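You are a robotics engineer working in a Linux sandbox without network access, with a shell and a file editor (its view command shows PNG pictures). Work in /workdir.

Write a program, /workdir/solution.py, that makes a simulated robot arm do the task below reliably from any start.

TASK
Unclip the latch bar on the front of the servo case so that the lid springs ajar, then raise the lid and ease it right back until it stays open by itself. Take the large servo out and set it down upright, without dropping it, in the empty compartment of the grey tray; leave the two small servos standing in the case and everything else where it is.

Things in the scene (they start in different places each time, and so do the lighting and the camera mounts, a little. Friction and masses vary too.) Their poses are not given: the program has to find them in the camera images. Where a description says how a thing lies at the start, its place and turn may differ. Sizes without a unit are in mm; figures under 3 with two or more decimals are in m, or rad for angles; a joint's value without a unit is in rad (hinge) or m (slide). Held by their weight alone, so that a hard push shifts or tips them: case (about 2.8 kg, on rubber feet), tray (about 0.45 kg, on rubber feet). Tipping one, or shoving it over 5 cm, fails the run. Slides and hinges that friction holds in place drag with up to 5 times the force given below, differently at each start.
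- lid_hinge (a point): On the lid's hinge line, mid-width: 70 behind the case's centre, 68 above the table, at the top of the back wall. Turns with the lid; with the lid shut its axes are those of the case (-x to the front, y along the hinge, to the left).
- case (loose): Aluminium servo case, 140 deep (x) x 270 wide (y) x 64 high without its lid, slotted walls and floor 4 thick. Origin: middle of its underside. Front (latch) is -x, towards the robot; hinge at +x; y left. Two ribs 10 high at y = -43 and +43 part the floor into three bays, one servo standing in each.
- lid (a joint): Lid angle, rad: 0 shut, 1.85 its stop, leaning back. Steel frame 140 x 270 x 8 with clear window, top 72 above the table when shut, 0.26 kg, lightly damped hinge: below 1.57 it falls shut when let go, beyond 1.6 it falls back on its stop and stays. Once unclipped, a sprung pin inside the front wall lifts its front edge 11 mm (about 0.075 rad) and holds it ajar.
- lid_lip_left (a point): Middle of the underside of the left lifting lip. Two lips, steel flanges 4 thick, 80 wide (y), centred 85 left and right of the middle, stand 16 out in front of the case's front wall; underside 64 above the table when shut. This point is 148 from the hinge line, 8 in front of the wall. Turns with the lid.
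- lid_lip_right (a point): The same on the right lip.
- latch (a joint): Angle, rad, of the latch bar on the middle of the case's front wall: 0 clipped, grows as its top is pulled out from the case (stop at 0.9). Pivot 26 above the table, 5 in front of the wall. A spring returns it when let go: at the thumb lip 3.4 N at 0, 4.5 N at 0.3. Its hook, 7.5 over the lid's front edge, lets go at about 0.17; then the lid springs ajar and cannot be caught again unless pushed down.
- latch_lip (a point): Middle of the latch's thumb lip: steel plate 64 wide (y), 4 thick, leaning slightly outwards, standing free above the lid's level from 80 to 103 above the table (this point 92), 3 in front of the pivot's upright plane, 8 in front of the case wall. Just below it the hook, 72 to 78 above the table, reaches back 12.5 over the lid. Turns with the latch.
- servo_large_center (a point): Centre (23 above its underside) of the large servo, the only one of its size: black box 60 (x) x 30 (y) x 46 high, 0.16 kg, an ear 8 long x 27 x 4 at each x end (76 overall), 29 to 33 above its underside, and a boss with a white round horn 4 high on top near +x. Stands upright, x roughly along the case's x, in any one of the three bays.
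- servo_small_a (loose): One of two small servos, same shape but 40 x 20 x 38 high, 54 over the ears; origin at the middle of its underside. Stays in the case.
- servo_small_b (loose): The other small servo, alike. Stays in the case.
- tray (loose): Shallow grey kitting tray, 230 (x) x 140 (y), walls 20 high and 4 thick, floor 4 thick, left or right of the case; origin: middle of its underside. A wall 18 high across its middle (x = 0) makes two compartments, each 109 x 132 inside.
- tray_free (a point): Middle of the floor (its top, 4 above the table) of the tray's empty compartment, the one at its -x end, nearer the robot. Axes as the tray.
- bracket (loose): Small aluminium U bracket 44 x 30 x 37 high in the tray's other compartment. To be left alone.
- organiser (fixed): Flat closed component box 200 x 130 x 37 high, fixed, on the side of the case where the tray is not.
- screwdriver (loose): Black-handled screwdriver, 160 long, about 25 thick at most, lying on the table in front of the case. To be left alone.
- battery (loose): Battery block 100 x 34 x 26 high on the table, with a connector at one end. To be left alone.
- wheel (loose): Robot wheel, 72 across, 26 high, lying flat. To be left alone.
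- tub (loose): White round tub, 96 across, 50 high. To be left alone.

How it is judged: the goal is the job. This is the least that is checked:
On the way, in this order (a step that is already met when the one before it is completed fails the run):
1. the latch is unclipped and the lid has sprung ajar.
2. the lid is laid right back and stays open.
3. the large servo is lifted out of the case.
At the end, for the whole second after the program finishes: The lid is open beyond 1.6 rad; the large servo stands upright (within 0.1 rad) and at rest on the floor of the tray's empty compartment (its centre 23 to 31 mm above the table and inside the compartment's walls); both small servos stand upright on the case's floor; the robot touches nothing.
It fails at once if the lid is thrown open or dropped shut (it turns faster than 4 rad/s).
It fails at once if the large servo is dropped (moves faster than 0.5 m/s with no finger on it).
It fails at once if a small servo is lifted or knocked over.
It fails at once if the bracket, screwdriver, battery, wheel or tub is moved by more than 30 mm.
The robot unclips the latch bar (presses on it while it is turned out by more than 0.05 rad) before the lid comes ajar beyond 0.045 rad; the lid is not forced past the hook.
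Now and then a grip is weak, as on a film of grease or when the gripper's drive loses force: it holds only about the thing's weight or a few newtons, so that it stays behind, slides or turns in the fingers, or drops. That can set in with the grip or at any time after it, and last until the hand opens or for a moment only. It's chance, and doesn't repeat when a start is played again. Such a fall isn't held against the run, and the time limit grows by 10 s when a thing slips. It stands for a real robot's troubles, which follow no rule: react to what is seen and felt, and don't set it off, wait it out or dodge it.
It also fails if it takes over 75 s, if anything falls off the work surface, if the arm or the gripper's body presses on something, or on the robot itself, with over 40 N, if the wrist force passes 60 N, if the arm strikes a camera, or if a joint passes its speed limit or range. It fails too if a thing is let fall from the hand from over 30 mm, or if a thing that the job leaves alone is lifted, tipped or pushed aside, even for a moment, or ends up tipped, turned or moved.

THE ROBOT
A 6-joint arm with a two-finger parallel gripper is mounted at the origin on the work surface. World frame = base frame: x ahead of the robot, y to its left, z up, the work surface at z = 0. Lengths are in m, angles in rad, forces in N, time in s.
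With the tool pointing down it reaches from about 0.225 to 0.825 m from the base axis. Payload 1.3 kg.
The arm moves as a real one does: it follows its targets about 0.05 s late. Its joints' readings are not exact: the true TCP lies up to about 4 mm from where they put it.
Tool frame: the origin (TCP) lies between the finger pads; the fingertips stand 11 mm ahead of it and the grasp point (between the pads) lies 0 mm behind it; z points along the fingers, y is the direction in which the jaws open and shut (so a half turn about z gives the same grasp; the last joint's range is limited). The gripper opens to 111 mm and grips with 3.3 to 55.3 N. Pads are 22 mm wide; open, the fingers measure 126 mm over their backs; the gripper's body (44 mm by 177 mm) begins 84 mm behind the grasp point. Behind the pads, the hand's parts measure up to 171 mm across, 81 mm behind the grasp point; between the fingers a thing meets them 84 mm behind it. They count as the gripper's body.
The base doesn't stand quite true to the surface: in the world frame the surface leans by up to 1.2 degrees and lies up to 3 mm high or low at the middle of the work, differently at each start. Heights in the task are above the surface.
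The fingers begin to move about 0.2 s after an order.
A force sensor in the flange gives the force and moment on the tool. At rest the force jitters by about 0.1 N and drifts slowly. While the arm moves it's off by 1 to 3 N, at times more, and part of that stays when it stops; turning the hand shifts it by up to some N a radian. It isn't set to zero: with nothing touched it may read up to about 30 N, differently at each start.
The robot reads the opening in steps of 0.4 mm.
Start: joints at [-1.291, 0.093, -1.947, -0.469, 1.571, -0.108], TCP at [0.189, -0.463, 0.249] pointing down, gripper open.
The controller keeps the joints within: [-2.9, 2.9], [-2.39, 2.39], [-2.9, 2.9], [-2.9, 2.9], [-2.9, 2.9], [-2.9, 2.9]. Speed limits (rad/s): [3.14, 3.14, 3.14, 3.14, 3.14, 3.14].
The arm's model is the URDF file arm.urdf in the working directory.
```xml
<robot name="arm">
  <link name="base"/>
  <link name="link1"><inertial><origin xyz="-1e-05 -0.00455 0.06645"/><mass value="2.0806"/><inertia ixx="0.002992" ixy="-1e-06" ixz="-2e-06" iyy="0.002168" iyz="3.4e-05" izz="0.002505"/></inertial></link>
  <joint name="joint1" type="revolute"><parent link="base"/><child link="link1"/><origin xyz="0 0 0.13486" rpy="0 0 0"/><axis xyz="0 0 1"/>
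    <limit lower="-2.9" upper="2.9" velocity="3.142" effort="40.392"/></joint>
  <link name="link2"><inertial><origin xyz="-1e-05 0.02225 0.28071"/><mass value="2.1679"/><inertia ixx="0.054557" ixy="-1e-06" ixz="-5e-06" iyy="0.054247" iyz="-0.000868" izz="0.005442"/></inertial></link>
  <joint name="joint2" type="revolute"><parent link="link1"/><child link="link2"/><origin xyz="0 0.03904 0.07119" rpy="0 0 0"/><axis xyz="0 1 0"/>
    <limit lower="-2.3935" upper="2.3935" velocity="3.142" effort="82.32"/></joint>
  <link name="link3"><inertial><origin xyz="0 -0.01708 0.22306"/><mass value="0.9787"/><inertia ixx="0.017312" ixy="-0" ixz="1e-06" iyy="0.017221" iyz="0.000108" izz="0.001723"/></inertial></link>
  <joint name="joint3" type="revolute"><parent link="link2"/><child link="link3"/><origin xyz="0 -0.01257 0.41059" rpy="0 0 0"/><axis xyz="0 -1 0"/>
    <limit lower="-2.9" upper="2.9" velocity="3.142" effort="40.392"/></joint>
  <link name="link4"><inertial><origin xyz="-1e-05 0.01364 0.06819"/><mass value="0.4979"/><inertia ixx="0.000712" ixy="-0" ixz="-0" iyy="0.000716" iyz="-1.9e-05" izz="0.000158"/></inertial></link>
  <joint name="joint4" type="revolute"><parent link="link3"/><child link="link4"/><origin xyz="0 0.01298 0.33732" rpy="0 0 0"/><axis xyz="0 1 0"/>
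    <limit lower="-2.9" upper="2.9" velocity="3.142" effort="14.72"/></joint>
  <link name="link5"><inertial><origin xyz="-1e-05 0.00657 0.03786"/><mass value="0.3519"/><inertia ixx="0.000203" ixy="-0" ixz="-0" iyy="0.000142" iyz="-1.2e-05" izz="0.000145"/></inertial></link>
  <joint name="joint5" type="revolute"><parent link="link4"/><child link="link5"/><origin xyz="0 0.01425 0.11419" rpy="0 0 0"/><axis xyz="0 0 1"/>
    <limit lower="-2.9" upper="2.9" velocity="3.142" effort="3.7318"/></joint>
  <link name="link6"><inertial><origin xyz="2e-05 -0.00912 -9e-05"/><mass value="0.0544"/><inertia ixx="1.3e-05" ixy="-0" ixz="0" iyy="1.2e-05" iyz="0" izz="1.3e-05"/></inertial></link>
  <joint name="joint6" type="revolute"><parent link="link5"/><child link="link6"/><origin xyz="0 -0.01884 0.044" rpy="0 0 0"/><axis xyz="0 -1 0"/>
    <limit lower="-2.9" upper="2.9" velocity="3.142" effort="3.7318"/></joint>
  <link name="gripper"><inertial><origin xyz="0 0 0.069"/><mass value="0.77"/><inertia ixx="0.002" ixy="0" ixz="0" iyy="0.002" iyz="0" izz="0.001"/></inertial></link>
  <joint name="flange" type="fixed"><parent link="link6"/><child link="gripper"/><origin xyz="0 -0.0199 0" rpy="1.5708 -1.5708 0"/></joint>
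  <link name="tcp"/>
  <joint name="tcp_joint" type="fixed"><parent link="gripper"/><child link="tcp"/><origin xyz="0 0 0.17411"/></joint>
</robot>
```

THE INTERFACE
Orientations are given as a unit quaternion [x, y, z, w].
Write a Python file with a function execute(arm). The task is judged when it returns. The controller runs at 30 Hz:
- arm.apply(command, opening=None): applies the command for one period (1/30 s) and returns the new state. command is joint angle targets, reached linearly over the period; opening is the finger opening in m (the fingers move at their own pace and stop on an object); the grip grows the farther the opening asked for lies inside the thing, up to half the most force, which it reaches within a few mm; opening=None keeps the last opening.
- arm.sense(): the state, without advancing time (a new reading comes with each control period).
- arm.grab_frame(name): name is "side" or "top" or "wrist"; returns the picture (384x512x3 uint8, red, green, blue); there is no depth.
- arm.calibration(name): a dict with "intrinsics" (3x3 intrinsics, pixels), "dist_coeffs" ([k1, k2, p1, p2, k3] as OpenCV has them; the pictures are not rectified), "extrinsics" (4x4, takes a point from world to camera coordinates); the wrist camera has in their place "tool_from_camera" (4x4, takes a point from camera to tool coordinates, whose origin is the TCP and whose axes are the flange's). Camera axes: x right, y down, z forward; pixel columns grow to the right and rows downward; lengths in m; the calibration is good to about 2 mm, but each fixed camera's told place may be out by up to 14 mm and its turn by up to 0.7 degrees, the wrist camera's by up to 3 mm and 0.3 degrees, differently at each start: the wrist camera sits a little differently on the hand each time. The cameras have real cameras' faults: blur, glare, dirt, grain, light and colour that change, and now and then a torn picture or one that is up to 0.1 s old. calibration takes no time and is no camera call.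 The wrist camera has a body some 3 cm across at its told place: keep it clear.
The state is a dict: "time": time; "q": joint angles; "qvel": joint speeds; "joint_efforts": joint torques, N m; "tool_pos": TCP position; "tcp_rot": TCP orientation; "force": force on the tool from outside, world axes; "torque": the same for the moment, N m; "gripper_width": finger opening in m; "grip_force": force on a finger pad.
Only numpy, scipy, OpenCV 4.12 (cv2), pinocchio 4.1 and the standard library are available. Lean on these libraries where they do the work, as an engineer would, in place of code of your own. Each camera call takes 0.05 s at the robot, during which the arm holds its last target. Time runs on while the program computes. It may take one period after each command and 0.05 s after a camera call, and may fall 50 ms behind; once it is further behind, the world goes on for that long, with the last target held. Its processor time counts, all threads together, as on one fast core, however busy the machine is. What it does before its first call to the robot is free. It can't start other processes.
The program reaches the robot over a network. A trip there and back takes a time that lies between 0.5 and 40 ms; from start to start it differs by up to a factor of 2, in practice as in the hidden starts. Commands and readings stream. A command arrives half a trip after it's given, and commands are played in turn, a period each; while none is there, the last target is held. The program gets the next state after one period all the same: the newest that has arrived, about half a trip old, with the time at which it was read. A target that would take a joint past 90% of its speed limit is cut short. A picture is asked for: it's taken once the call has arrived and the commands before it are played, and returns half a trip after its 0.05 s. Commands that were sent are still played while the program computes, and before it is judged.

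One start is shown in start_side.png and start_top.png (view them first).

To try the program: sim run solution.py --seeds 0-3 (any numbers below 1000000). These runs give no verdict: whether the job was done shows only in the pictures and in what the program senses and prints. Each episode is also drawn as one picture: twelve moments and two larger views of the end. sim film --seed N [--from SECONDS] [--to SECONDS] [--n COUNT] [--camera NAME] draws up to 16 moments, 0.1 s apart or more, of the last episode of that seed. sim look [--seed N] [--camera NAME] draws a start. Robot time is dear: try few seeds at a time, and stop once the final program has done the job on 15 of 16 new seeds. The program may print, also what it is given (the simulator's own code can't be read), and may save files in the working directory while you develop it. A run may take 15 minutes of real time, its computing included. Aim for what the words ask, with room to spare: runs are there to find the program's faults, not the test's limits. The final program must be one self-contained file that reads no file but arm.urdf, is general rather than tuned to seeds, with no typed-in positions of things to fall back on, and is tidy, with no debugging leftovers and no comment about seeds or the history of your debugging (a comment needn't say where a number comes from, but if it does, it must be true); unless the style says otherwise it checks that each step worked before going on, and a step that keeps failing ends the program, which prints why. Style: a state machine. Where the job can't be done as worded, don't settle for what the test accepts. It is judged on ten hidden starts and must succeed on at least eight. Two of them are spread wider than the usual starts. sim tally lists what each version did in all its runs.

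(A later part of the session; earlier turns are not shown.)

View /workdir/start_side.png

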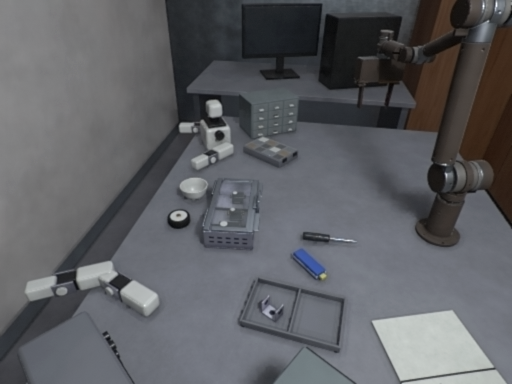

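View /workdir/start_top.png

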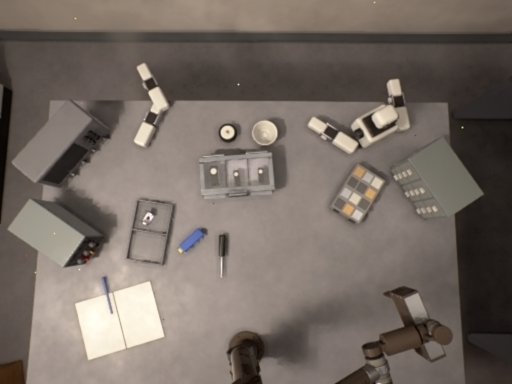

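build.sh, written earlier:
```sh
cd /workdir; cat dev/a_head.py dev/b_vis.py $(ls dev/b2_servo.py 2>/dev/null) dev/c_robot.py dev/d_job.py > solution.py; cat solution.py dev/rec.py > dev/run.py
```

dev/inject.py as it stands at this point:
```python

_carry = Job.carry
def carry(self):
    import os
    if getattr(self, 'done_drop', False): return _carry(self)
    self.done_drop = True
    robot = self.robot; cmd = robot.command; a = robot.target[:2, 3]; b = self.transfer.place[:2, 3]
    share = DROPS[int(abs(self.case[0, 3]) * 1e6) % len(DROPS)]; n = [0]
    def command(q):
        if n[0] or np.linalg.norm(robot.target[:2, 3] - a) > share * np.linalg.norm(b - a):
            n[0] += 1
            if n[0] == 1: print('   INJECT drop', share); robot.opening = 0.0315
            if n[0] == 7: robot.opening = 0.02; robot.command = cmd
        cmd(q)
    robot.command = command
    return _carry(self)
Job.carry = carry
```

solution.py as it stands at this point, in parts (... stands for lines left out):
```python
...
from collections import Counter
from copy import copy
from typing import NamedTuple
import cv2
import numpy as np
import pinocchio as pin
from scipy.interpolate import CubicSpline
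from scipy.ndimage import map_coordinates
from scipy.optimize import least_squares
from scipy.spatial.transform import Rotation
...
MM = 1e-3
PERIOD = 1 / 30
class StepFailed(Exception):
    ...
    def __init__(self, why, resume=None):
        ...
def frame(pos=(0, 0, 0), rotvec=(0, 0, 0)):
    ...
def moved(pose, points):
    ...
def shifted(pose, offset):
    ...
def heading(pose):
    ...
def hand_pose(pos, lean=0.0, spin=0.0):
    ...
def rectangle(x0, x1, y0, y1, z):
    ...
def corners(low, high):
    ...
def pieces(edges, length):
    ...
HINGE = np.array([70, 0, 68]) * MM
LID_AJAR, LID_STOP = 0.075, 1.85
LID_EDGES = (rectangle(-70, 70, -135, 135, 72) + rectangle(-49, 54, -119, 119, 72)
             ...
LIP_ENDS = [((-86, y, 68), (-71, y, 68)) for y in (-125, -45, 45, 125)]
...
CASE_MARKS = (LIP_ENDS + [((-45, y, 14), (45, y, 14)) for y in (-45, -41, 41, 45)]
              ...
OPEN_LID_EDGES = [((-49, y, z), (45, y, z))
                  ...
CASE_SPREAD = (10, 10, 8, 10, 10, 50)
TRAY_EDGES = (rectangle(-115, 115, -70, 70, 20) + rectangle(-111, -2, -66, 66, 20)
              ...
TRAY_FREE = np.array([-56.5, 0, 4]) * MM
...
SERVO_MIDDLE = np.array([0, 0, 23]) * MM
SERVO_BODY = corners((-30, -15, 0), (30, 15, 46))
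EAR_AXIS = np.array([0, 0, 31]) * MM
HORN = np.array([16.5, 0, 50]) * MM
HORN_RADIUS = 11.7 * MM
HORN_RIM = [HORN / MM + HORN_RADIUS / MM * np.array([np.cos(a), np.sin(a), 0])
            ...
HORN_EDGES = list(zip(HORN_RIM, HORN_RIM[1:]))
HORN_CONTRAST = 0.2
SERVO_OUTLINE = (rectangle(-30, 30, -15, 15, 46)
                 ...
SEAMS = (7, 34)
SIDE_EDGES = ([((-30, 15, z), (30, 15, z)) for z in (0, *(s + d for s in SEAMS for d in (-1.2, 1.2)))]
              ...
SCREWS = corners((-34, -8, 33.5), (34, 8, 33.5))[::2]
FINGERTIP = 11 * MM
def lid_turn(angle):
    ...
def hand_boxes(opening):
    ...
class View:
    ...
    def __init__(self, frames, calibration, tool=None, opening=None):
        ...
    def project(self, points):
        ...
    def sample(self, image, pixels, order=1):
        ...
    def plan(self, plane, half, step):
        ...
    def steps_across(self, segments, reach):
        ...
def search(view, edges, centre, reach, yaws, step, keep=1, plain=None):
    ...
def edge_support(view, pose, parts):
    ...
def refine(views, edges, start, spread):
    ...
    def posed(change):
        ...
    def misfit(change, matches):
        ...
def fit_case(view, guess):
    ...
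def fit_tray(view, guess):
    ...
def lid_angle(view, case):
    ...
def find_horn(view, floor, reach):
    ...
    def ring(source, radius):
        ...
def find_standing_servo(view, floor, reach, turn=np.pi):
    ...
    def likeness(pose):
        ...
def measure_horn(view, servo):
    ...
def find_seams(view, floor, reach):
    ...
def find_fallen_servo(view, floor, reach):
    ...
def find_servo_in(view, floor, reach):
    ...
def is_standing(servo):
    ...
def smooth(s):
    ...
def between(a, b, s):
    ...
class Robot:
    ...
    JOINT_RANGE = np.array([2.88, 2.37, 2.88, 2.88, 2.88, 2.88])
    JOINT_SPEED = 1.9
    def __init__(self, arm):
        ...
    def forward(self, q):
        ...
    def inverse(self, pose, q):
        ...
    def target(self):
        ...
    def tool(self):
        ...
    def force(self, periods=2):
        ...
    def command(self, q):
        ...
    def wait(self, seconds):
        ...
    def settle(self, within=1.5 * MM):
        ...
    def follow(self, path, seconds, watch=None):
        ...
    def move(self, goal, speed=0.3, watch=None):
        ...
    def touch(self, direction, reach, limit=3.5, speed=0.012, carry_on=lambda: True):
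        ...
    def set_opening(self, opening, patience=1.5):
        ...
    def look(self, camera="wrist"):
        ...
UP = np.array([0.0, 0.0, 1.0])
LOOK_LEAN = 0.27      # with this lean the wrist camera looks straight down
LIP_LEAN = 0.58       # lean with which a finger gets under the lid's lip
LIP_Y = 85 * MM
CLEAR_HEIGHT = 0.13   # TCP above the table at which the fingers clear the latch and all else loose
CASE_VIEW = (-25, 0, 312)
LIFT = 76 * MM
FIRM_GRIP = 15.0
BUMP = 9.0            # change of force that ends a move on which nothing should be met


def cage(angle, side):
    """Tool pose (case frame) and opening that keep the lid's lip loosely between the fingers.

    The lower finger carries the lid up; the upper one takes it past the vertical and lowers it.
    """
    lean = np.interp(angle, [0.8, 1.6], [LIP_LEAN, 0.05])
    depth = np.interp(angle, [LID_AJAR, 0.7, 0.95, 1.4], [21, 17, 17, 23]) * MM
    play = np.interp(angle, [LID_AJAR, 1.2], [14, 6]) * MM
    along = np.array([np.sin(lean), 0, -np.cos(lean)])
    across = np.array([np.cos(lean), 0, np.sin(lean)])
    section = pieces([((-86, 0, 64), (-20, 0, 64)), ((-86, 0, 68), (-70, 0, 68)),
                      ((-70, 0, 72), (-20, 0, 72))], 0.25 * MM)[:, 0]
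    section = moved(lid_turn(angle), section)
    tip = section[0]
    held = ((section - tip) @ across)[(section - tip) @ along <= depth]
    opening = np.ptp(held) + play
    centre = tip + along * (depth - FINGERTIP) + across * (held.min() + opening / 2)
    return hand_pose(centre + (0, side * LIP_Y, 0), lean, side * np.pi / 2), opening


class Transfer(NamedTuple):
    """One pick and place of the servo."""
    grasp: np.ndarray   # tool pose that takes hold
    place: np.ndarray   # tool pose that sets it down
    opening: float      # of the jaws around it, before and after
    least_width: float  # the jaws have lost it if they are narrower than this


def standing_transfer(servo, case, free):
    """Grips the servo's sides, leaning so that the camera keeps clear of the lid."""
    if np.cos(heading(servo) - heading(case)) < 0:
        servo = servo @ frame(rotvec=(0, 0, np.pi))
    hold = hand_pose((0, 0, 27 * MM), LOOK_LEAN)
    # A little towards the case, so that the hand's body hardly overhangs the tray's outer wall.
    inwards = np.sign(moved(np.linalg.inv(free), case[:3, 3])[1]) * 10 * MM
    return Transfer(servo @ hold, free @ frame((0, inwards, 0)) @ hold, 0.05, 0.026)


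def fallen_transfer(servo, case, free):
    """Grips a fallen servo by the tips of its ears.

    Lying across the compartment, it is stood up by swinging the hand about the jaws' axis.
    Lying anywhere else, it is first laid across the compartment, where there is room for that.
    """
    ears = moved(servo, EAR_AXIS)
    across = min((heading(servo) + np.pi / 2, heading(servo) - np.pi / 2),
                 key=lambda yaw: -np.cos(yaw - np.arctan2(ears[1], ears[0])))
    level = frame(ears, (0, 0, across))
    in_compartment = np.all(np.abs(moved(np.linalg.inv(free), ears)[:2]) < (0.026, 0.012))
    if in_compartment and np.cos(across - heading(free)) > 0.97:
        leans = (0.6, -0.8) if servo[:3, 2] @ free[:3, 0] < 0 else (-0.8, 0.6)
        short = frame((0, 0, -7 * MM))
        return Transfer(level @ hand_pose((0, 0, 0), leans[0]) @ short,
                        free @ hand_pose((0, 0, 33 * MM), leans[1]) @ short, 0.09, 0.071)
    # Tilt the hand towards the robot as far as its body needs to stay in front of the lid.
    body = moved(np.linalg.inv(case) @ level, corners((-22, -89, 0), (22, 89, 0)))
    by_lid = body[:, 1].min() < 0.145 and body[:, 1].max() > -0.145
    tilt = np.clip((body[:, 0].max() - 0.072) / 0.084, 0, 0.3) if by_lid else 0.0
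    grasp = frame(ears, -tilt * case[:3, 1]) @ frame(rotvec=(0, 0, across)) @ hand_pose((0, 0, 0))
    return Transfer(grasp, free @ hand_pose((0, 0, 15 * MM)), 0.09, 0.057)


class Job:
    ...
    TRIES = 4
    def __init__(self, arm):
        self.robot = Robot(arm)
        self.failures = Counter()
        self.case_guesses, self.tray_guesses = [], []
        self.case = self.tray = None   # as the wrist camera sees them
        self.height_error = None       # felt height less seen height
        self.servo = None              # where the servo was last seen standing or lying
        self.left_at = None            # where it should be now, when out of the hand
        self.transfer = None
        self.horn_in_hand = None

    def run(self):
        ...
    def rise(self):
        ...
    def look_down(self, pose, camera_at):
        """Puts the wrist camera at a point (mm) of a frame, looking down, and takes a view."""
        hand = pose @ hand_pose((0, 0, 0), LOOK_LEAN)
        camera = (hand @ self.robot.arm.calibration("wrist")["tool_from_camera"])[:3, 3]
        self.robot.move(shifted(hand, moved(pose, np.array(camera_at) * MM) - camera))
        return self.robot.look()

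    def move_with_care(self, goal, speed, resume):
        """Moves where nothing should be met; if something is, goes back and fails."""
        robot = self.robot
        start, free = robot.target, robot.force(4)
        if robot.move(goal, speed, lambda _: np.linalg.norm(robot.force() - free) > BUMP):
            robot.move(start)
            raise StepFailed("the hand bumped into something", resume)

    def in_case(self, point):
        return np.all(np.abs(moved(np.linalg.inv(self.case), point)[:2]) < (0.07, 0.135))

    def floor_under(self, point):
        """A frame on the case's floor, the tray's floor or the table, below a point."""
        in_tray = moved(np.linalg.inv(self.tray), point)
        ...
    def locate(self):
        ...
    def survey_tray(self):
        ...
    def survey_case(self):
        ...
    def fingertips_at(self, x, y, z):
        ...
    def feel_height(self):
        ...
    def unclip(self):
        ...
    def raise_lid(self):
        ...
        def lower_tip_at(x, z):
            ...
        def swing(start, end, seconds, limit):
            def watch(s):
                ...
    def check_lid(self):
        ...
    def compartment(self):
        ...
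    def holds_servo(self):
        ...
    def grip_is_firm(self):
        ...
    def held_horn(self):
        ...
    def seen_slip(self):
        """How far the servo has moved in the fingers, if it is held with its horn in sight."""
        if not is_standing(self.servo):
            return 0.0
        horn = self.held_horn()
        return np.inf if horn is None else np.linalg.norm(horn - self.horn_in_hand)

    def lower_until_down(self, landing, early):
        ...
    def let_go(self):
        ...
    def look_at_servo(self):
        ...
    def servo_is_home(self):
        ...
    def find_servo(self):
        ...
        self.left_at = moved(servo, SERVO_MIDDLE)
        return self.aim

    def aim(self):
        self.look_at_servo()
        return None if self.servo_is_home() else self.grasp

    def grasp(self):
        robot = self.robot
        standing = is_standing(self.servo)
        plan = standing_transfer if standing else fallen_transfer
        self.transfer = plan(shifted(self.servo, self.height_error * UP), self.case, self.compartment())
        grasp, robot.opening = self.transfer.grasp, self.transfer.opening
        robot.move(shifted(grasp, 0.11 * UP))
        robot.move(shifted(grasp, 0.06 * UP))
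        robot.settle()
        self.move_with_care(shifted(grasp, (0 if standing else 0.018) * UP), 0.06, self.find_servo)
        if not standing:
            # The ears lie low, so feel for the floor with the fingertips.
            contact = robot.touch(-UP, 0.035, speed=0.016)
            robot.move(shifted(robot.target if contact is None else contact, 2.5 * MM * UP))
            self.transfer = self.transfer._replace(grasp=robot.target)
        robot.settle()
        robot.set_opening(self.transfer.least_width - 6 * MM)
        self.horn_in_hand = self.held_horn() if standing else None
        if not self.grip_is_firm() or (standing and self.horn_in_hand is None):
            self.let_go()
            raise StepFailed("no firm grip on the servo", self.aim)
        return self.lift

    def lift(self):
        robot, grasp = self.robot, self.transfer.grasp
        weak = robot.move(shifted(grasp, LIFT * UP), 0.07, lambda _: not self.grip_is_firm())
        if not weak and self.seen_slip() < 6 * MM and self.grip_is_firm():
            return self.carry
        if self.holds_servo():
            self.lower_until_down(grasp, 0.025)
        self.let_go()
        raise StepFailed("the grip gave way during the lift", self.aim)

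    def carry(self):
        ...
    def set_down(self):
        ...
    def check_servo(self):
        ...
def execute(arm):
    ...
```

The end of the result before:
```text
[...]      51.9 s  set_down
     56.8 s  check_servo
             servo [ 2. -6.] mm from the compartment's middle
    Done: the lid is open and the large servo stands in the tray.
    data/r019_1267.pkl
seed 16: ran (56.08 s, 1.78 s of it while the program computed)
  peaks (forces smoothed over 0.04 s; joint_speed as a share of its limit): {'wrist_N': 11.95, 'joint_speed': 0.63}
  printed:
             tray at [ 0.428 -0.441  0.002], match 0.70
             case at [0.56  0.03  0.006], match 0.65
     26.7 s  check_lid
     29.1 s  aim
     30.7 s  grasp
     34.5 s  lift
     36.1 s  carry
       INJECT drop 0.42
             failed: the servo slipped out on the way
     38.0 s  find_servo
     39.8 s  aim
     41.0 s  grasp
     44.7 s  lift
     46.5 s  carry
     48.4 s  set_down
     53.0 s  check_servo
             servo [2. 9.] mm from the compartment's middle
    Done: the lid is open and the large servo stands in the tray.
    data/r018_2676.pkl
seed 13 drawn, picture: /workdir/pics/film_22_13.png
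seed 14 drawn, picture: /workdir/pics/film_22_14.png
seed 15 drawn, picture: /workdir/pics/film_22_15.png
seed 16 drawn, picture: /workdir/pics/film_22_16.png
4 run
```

```bash
cd /workdir; python dev/show.py 20 33 49; cp pics/m.png pics/m6.png; cp pics/p.png pics/p6.png; python dev/show.py 19 30 58
```

View /workdir/pics/m6.png

View /workdir/pics/p6.png

View /workdir/pics/m.png

View /workdir/pics/p.png

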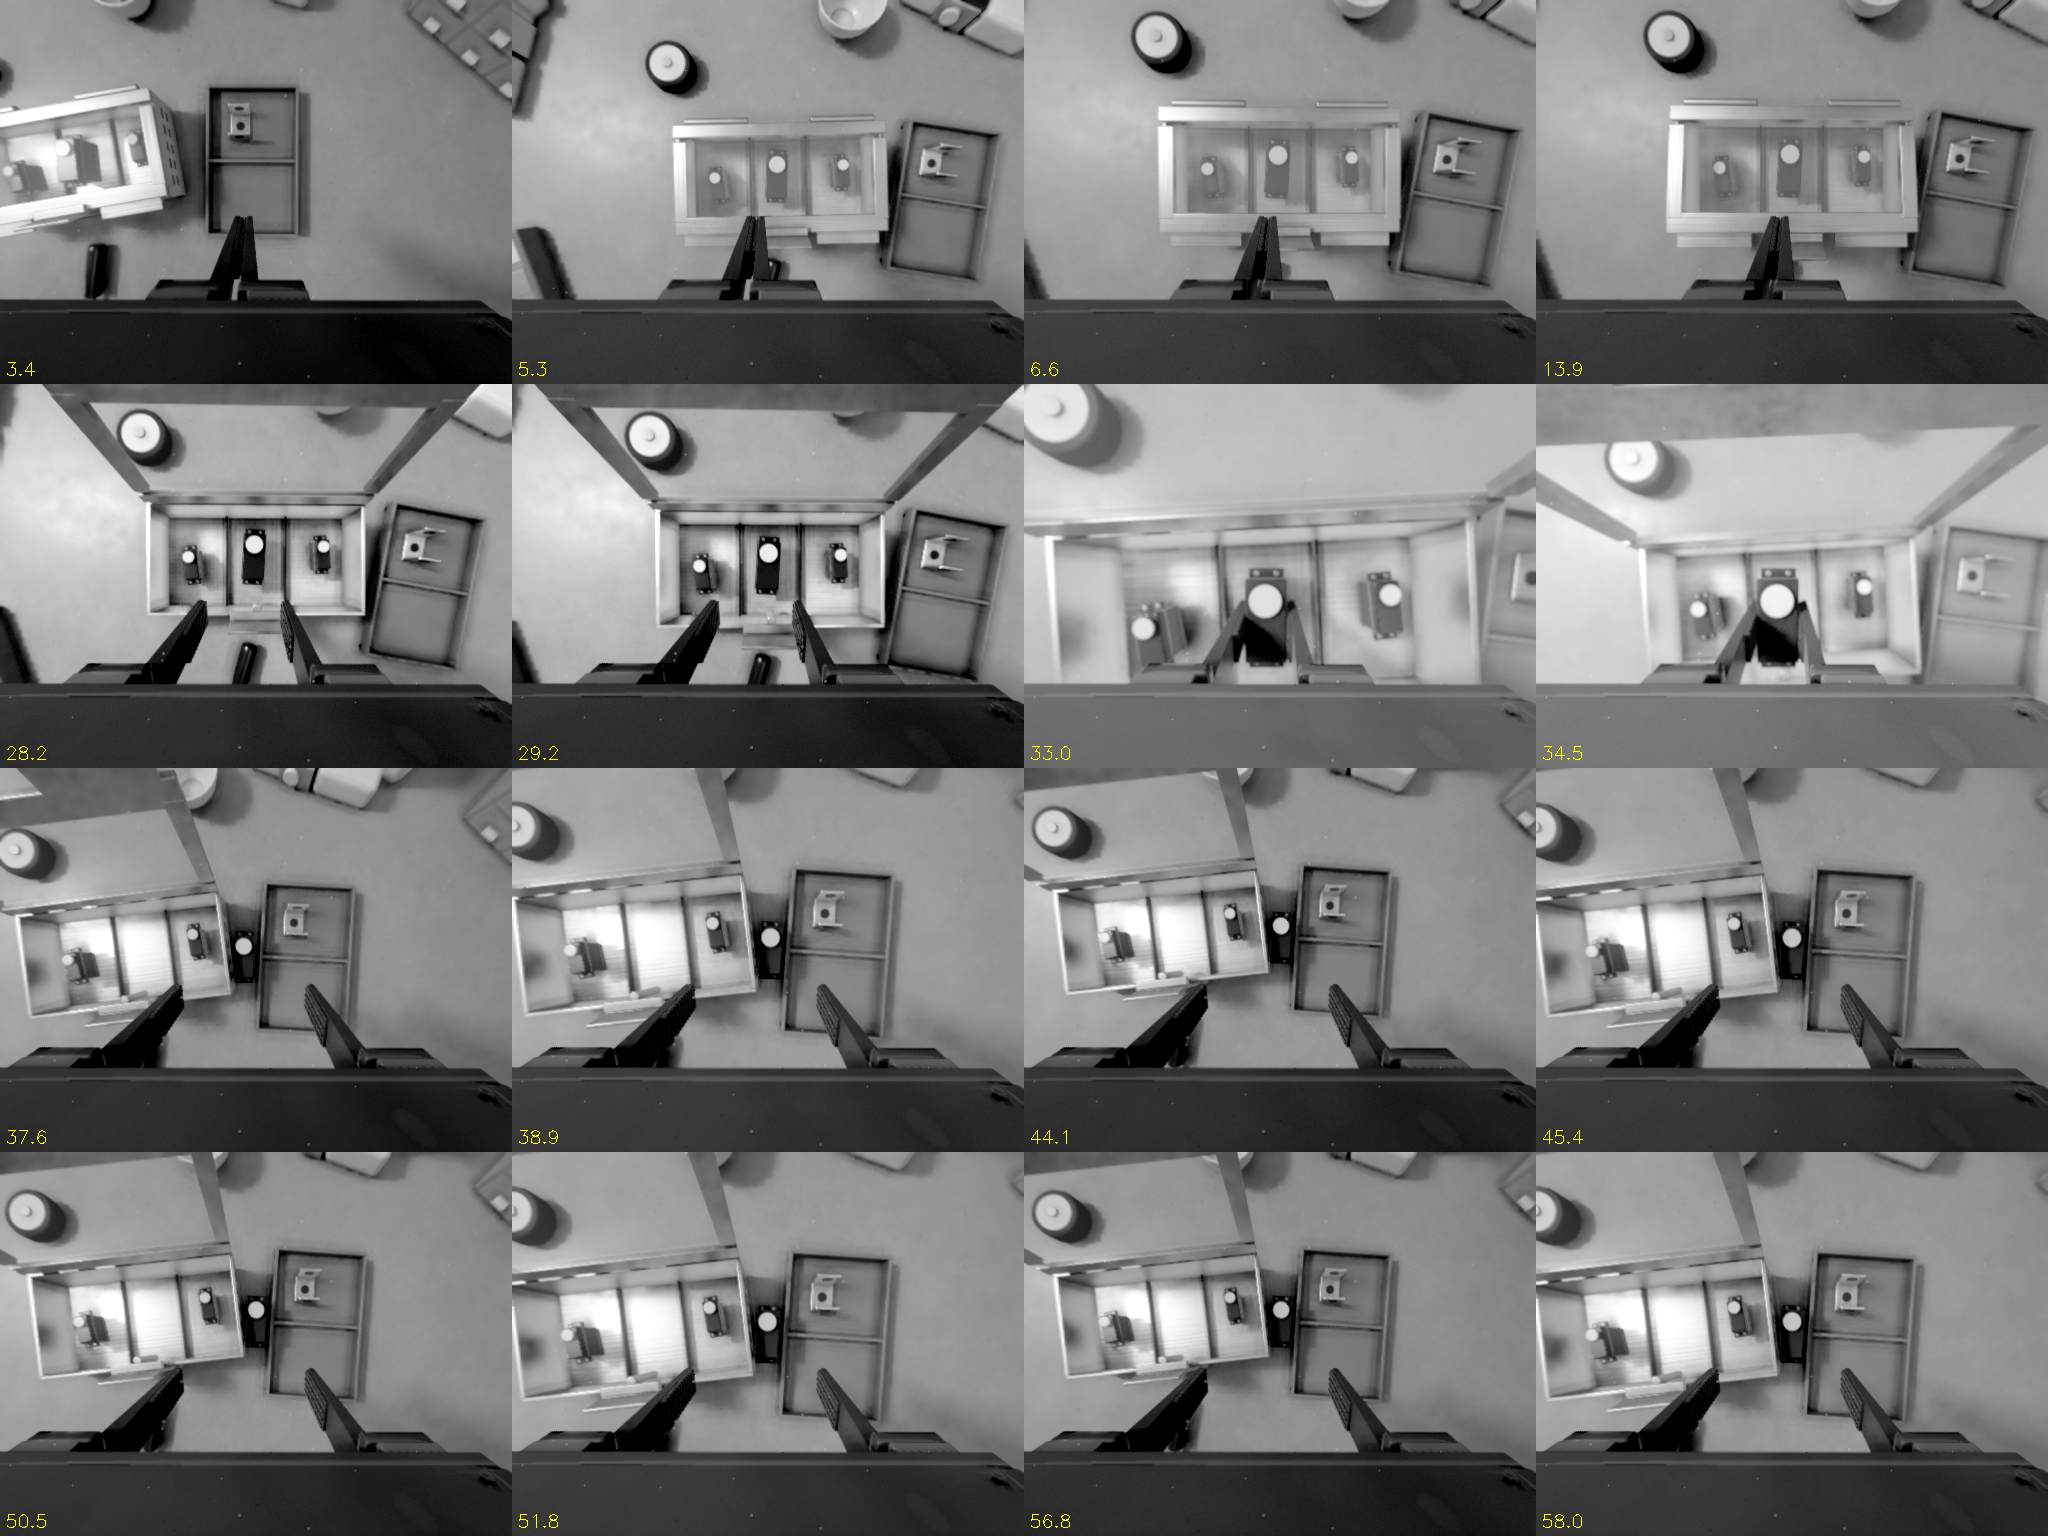

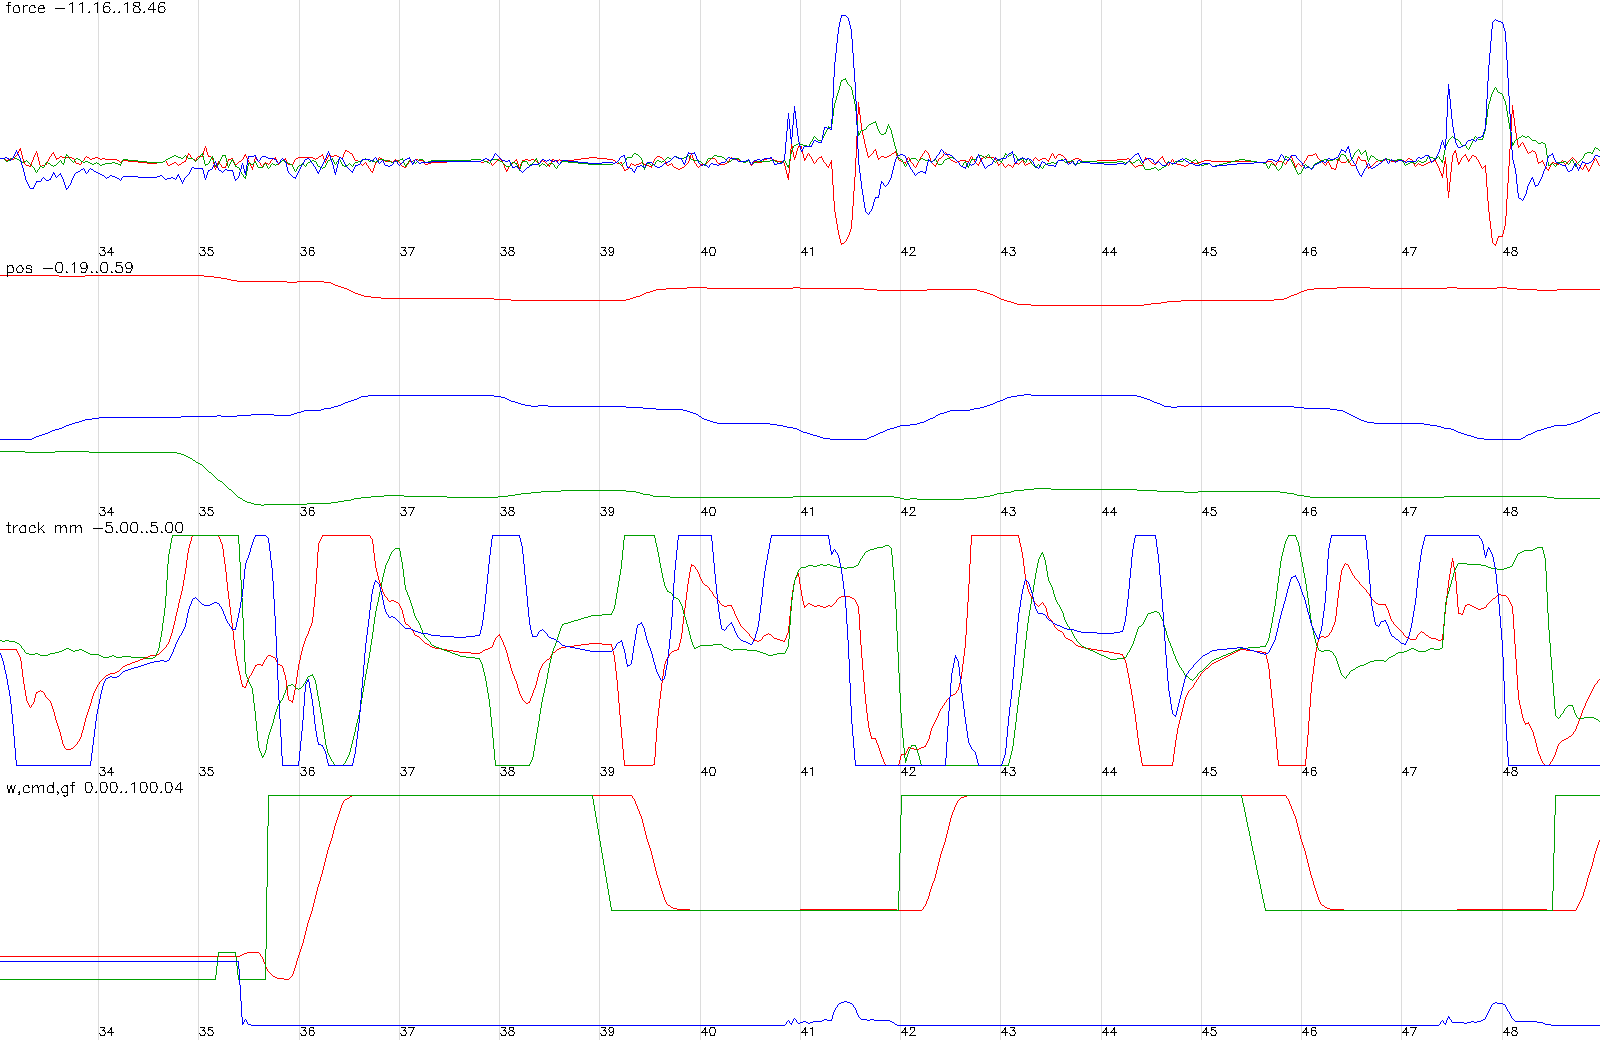

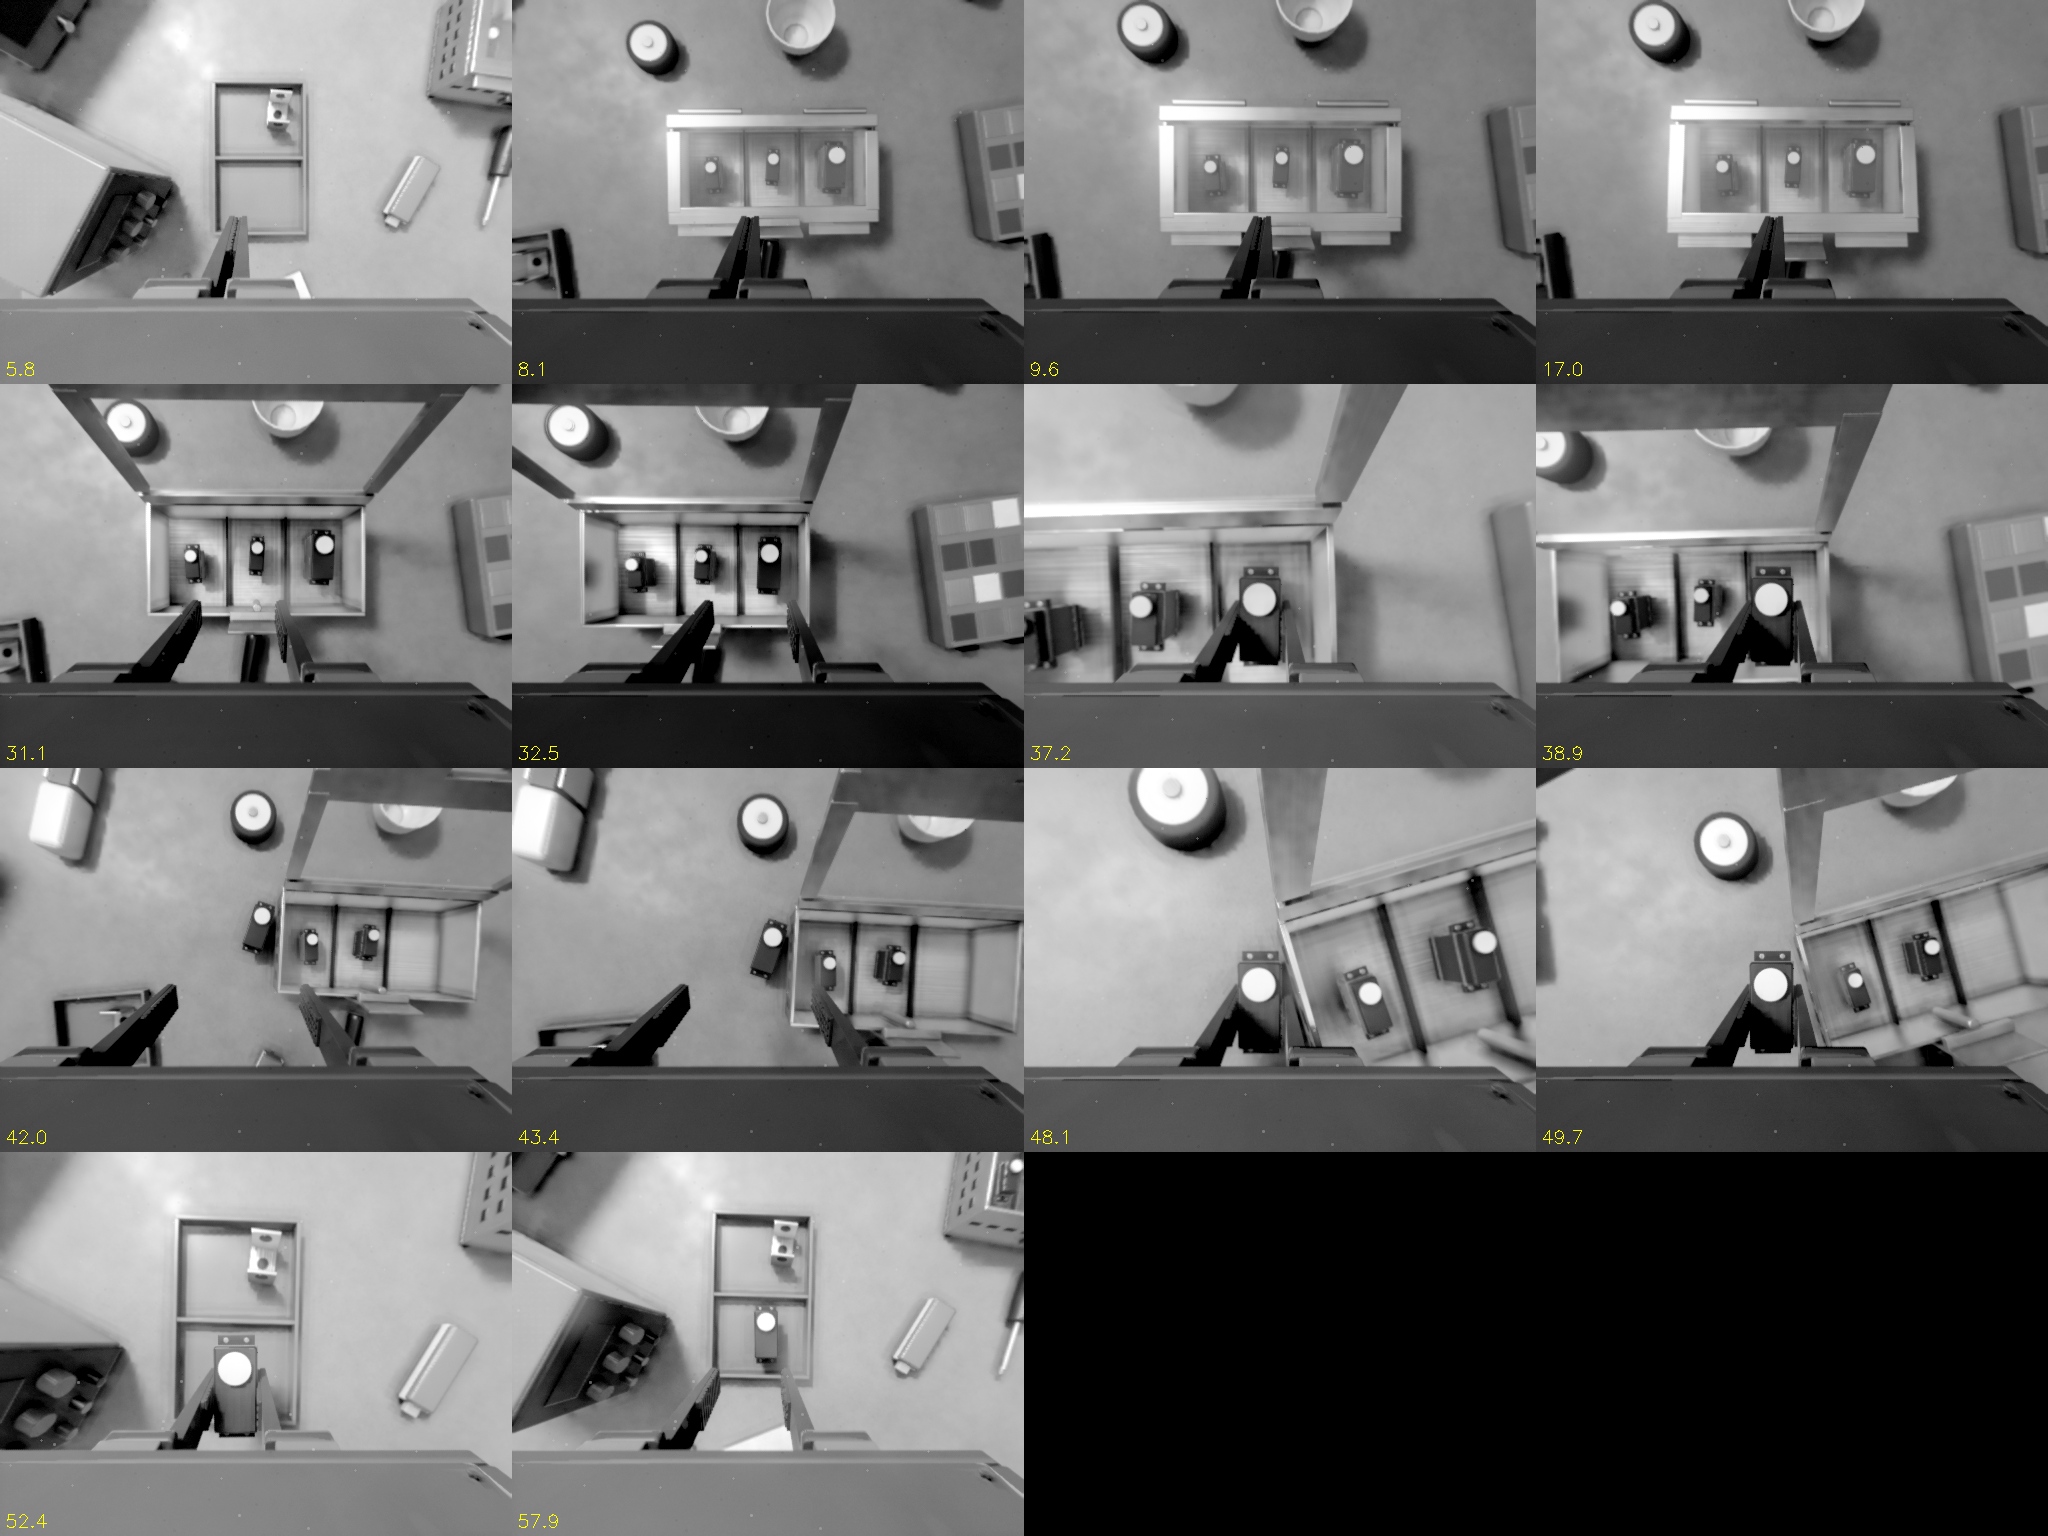

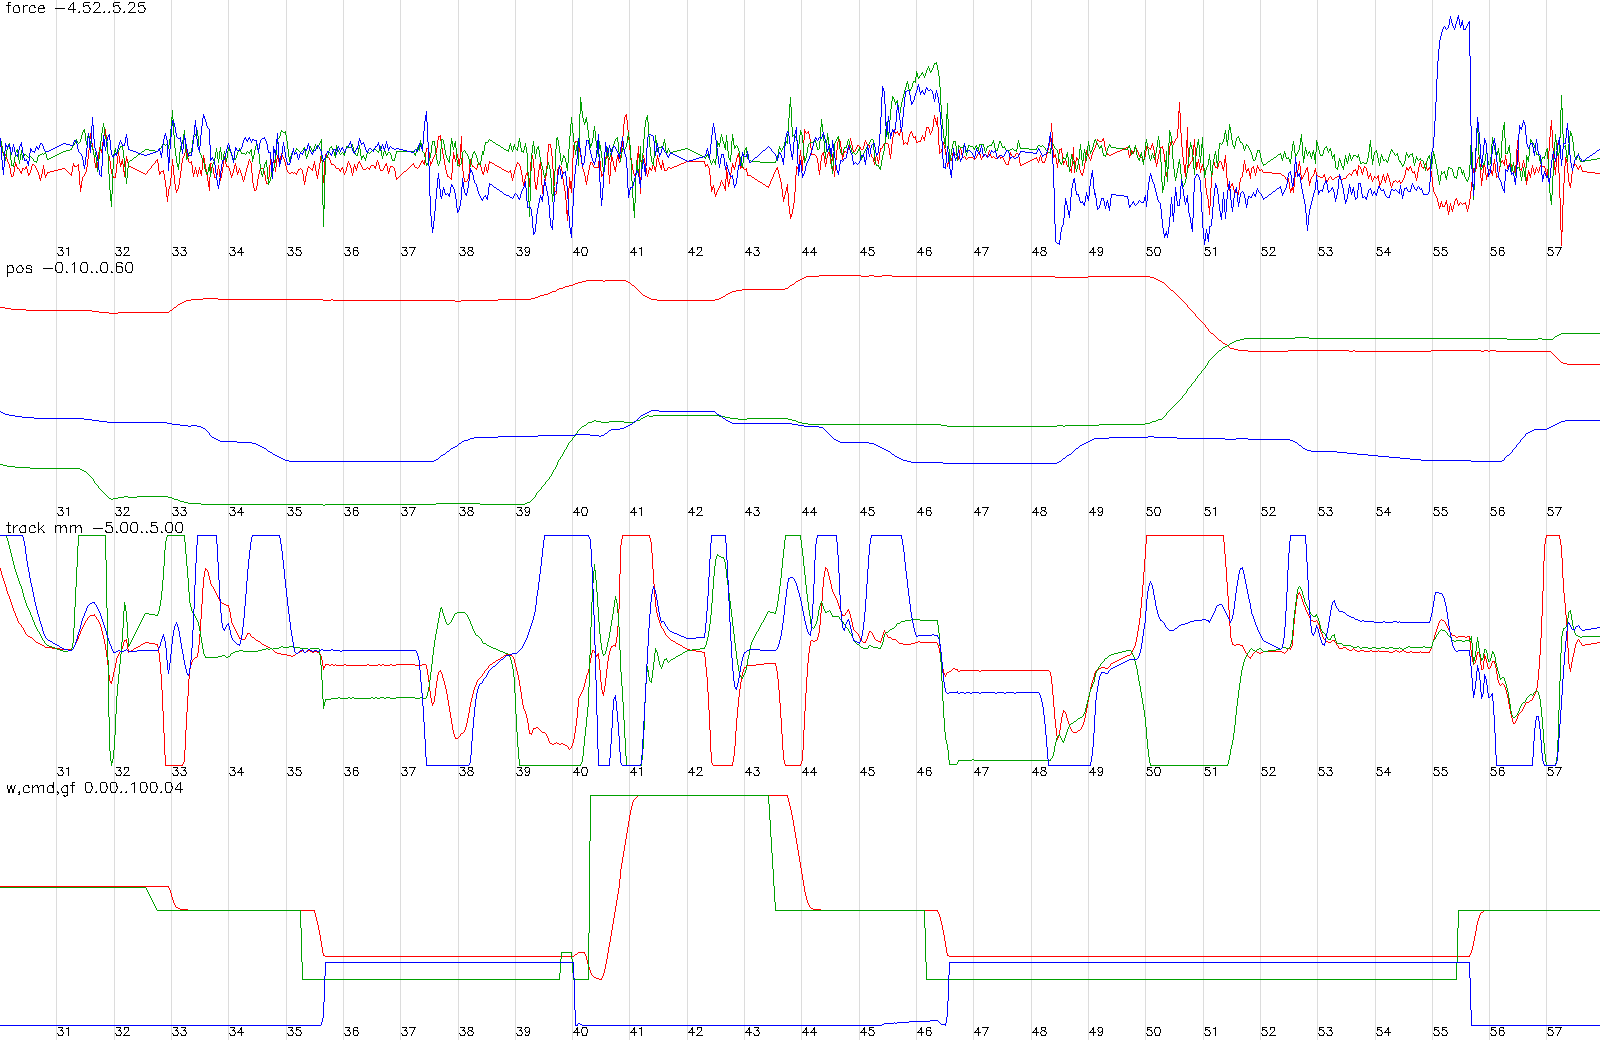

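```bash
cd /workdir; python - <<'E'
s=open('dev/d_job.py').read()
s=s.replace("standing_transfer","side_transfer").replace("fallen_transfer","ear_transfer")
s=s.replace('''    least_width: float  # the jaws have lost it if they are narrower than this
''','''    least_width: float  # the jaws have lost it if they are narrower than this
    horn_in_sight: bool = False
''').replace("@ hold, 0.05, 0.026)","@ hold, 0.05, 0.026, True)")
s=s.replace('''    """Grips a fallen servo by the tips of its ears.

    Lying across the compartment, it is stood up by swinging the hand about the jaws' axis.
    Lying anywhere else, it is first laid across the compartment, where there is room for that.
''','''    """Grips the servo by the tips of its ears, for when it has fallen or its sides are blocked.

    Lying across the compartment, it is stood up by swinging the hand about the jaws' axis.
    From anywhere else it is put across the compartment just as it is, standing or lying.
''')
s=s.replace("if in_compartment and np.cos(across - heading(free)) > 0.97:","if not is_standing(servo) and in_compartment and np.cos(across - heading(free)) > 0.97:")
s=s.replace('''    return Transfer(grasp, free @ hand_pose((0, 0, 15 * MM)), 0.09, 0.057)''','''    height = EAR_AXIS[2] if is_standing(servo) else 15 * MM
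    return Transfer(grasp, free @ hand_pose((0, 0, height)), 0.09, 0.057)''')
s=s.replace('''        if not is_standing(self.servo):
            return 0.0''','''        if not self.transfer.horn_in_sight:
            return 0.0''')
a=s.index("    def move_with_care");b=s.index("    def in_case")
s=s[:a]+s[b:]
a=s.index("    def grasp(self)");b=s.index("    def lift(self)")
s=s[:a]+'''    def sides_are_free(self):
        """Whether the fingers have room beside the servo, as far as the case's walls go."""
        fingers = corners((-14, -34, 0), (14, 34, 0))
        inside = [self.in_case(point) for point in moved(self.servo, fingers)]
        return all(inside) or not any(inside)

    def grasp(self):
        robot = self.robot
        standing = is_standing(self.servo)
        by_sides = standing and self.sides_are_free() != self.bumped
        plan = side_transfer if by_sides else ear_transfer
        self.transfer = plan(shifted(self.servo, self.height_error * UP), self.case, self.compartment())
        grasp, robot.opening = self.transfer.grasp, self.transfer.opening
        robot.move(shifted(grasp, 0.11 * UP))
        robot.move(shifted(grasp, 0.06 * UP))
        robot.settle()
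        free = robot.force(4)
        if robot.move(shifted(grasp, (0 if standing else 0.018) * UP), 0.05,
                      lambda _: np.linalg.norm(robot.force() - free) > BUMP):
            self.bumped = not self.bumped
            self.rise()
            raise StepFailed("the hand bumped into something", self.aim)
        self.bumped = False
        if not standing:
            # The ears lie low, so feel for the floor with the fingertips.
            contact = robot.touch(-UP, 0.035, speed=0.016)
            robot.move(shifted(robot.target if contact is None else contact, 2.5 * MM * UP))
            self.transfer = self.transfer._replace(grasp=robot.target)
        robot.settle()
        robot.set_opening(self.transfer.least_width - 6 * MM)
        self.horn_in_hand = self.held_horn() if by_sides else None
        if not self.grip_is_firm() or (by_sides and self.horn_in_hand is None):
            self.let_go()
            raise StepFailed("no firm grip on the servo", self.aim)
        return self.lift

'''+s[b:]
s=s.replace("        self.transfer = None\n","        self.bumped = False            # the grip that seemed best was blocked: try the other\n        self.transfer = None\n")
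s=s.replace("BUMP = 9.0 ","BUMP = 8.0 ")
open('dev/d_job.py','w').write(s)
s=open('dev/inject.py').read()
s=s.replace("share = DROPS[int(abs(self.case[0, 3]) * 1e6) % len(DROPS)]","share = DROPS[min(DROPS, key=lambda x: abs(x - self.case[0, 3]))]")
open('dev/inject.py','w').write(s)
E
sh dev/build.sh; (cat solution.py; echo "DROPS={.614:.25,.542:.55,.561:.25,.589:.42}"; cat dev/inject.py dev/rec.py) > dev/drop.py; sim run dev/drop.py --seeds 7,9,10,13 | grep -v -E "locate|survey|feel_h|unclip|lid at|raise_lid"
```

```text
seed 7: ran (54.96 s, 1.67 s of it while the program computed)
  peaks (forces smoothed over 0.04 s; joint_speed as a share of its limit): {'wrist_N': 10.93, 'joint_speed': 0.62}
  printed:
             tray at [ 0.515 -0.306 -0.011], match 0.75
             case at [0.615 0.086 0.008], match 0.65
     27.2 s  check_lid
     29.7 s  aim
     30.5 s  grasp
     34.4 s  lift
     36.0 s  carry
       INJECT drop 0.25
             failed: the servo slipped out on the way
     37.2 s  find_servo
     39.0 s  aim
     40.4 s  grasp
     44.4 s  lift
     46.0 s  carry
     47.5 s  set_down
     52.3 s  check_servo
             servo [2. 9.] mm from the compartment's middle
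    Done: the lid is open and the large servo stands in the tray.
    data/r021_899.pkl
seed 9: ran (76.28 s, 2.4 s of it while the program computed)
  peaks (forces smoothed over 0.04 s; joint_speed as a share of its limit): {'wrist_N': 11.36, 'joint_speed': 0.64}
  printed:
             tray at [ 0.56   0.412 -0.005], match 0.75
             case at [0.541 0.032 0.003], match 0.64
     29.6 s  check_lid
     32.0 s  aim
     33.0 s  grasp
     37.0 s  lift
     38.7 s  carry
       INJECT drop 0.55
             failed: the servo slipped out on the way
     40.6 s  find_servo
     42.6 s  aim
     44.4 s  grasp
     51.6 s  lift
     52.7 s  carry
     54.7 s  set_down
     58.2 s  check_servo
             failed: the servo does not yet stand in the compartment
     59.6 s  grasp
     64.9 s  lift
     66.0 s  carry
     68.2 s  set_down
     72.2 s  check_servo
             servo [ 8. -0.] mm from the compartment's middle
    Done: the lid is open and the large servo stands in the tray.
    data/r024_1868.pkl
seed 10: ran (69.1 s, 2.05 s of it while the program computed)
  peaks (forces smoothed over 0.04 s; joint_speed as a share of its limit): {'wrist_N': 14.15, 'joint_speed': 0.62}
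  printed:
             tray at [ 0.595 -0.28  -0.01 ], match 0.73
             case at [0.562 0.025 0.004], match 0.63
     26.0 s  check_lid
     28.3 s  aim
     29.5 s  grasp
     33.7 s  lift
     35.3 s  carry
       INJECT drop 0.25
             failed: the servo slipped out on the way
     36.5 s  find_servo
     38.2 s  aim
     39.9 s  grasp
     46.0 s  lift
     47.1 s  carry
     49.8 s  set_down
     52.4 s  check_servo
             failed: the servo does not yet stand in the compartment
     53.6 s  grasp
     60.0 s  lift
     61.1 s  carry
     63.0 s  set_down
     66.4 s  check_servo
             servo [-3. -1.] mm from the compartment's middle
    Done: the lid is open and the large servo stands in the tray.
    data/r023_1556.pkl
seed 13: ran (62.15 s, 2.23 s of it while the program computed)
  peaks (forces smoothed over 0.04 s; joint_speed as a share of its limit): {'wrist_N': 31.47, 'joint_speed': 0.62}
  printed:
             tray at [ 0.521 -0.253  0.003], match 0.76
             case at [ 0.59  -0.009  0.005], match 0.65
     26.2 s  check_lid
     28.7 s  aim
     29.6 s  grasp
     33.7 s  lift
     35.3 s  carry
       INJECT drop 0.42
             failed: the servo slipped out on the way
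     36.4 s  find_servo
     38.3 s  aim
     40.4 s  grasp
             failed: the hand bumped into something
     43.5 s  aim
     44.9 s  grasp
             failed: no firm grip on the servo
     50.2 s  aim
     51.7 s  grasp
             failed: the hand bumped into something
     55.9 s  aim
     58.1 s  grasp
    Giving up: grasp keeps failing: the hand bumped into something.
    data/r022_850.pkl
seed 7 drawn, picture: /workdir/pics/film_26_7.png
seed 9 drawn, picture: /workdir/pics/film_26_9.png
seed 10 drawn, picture: /workdir/pics/film_26_10.png
seed 13 drawn, picture: /workdir/pics/film_26_13.png
4 run
```

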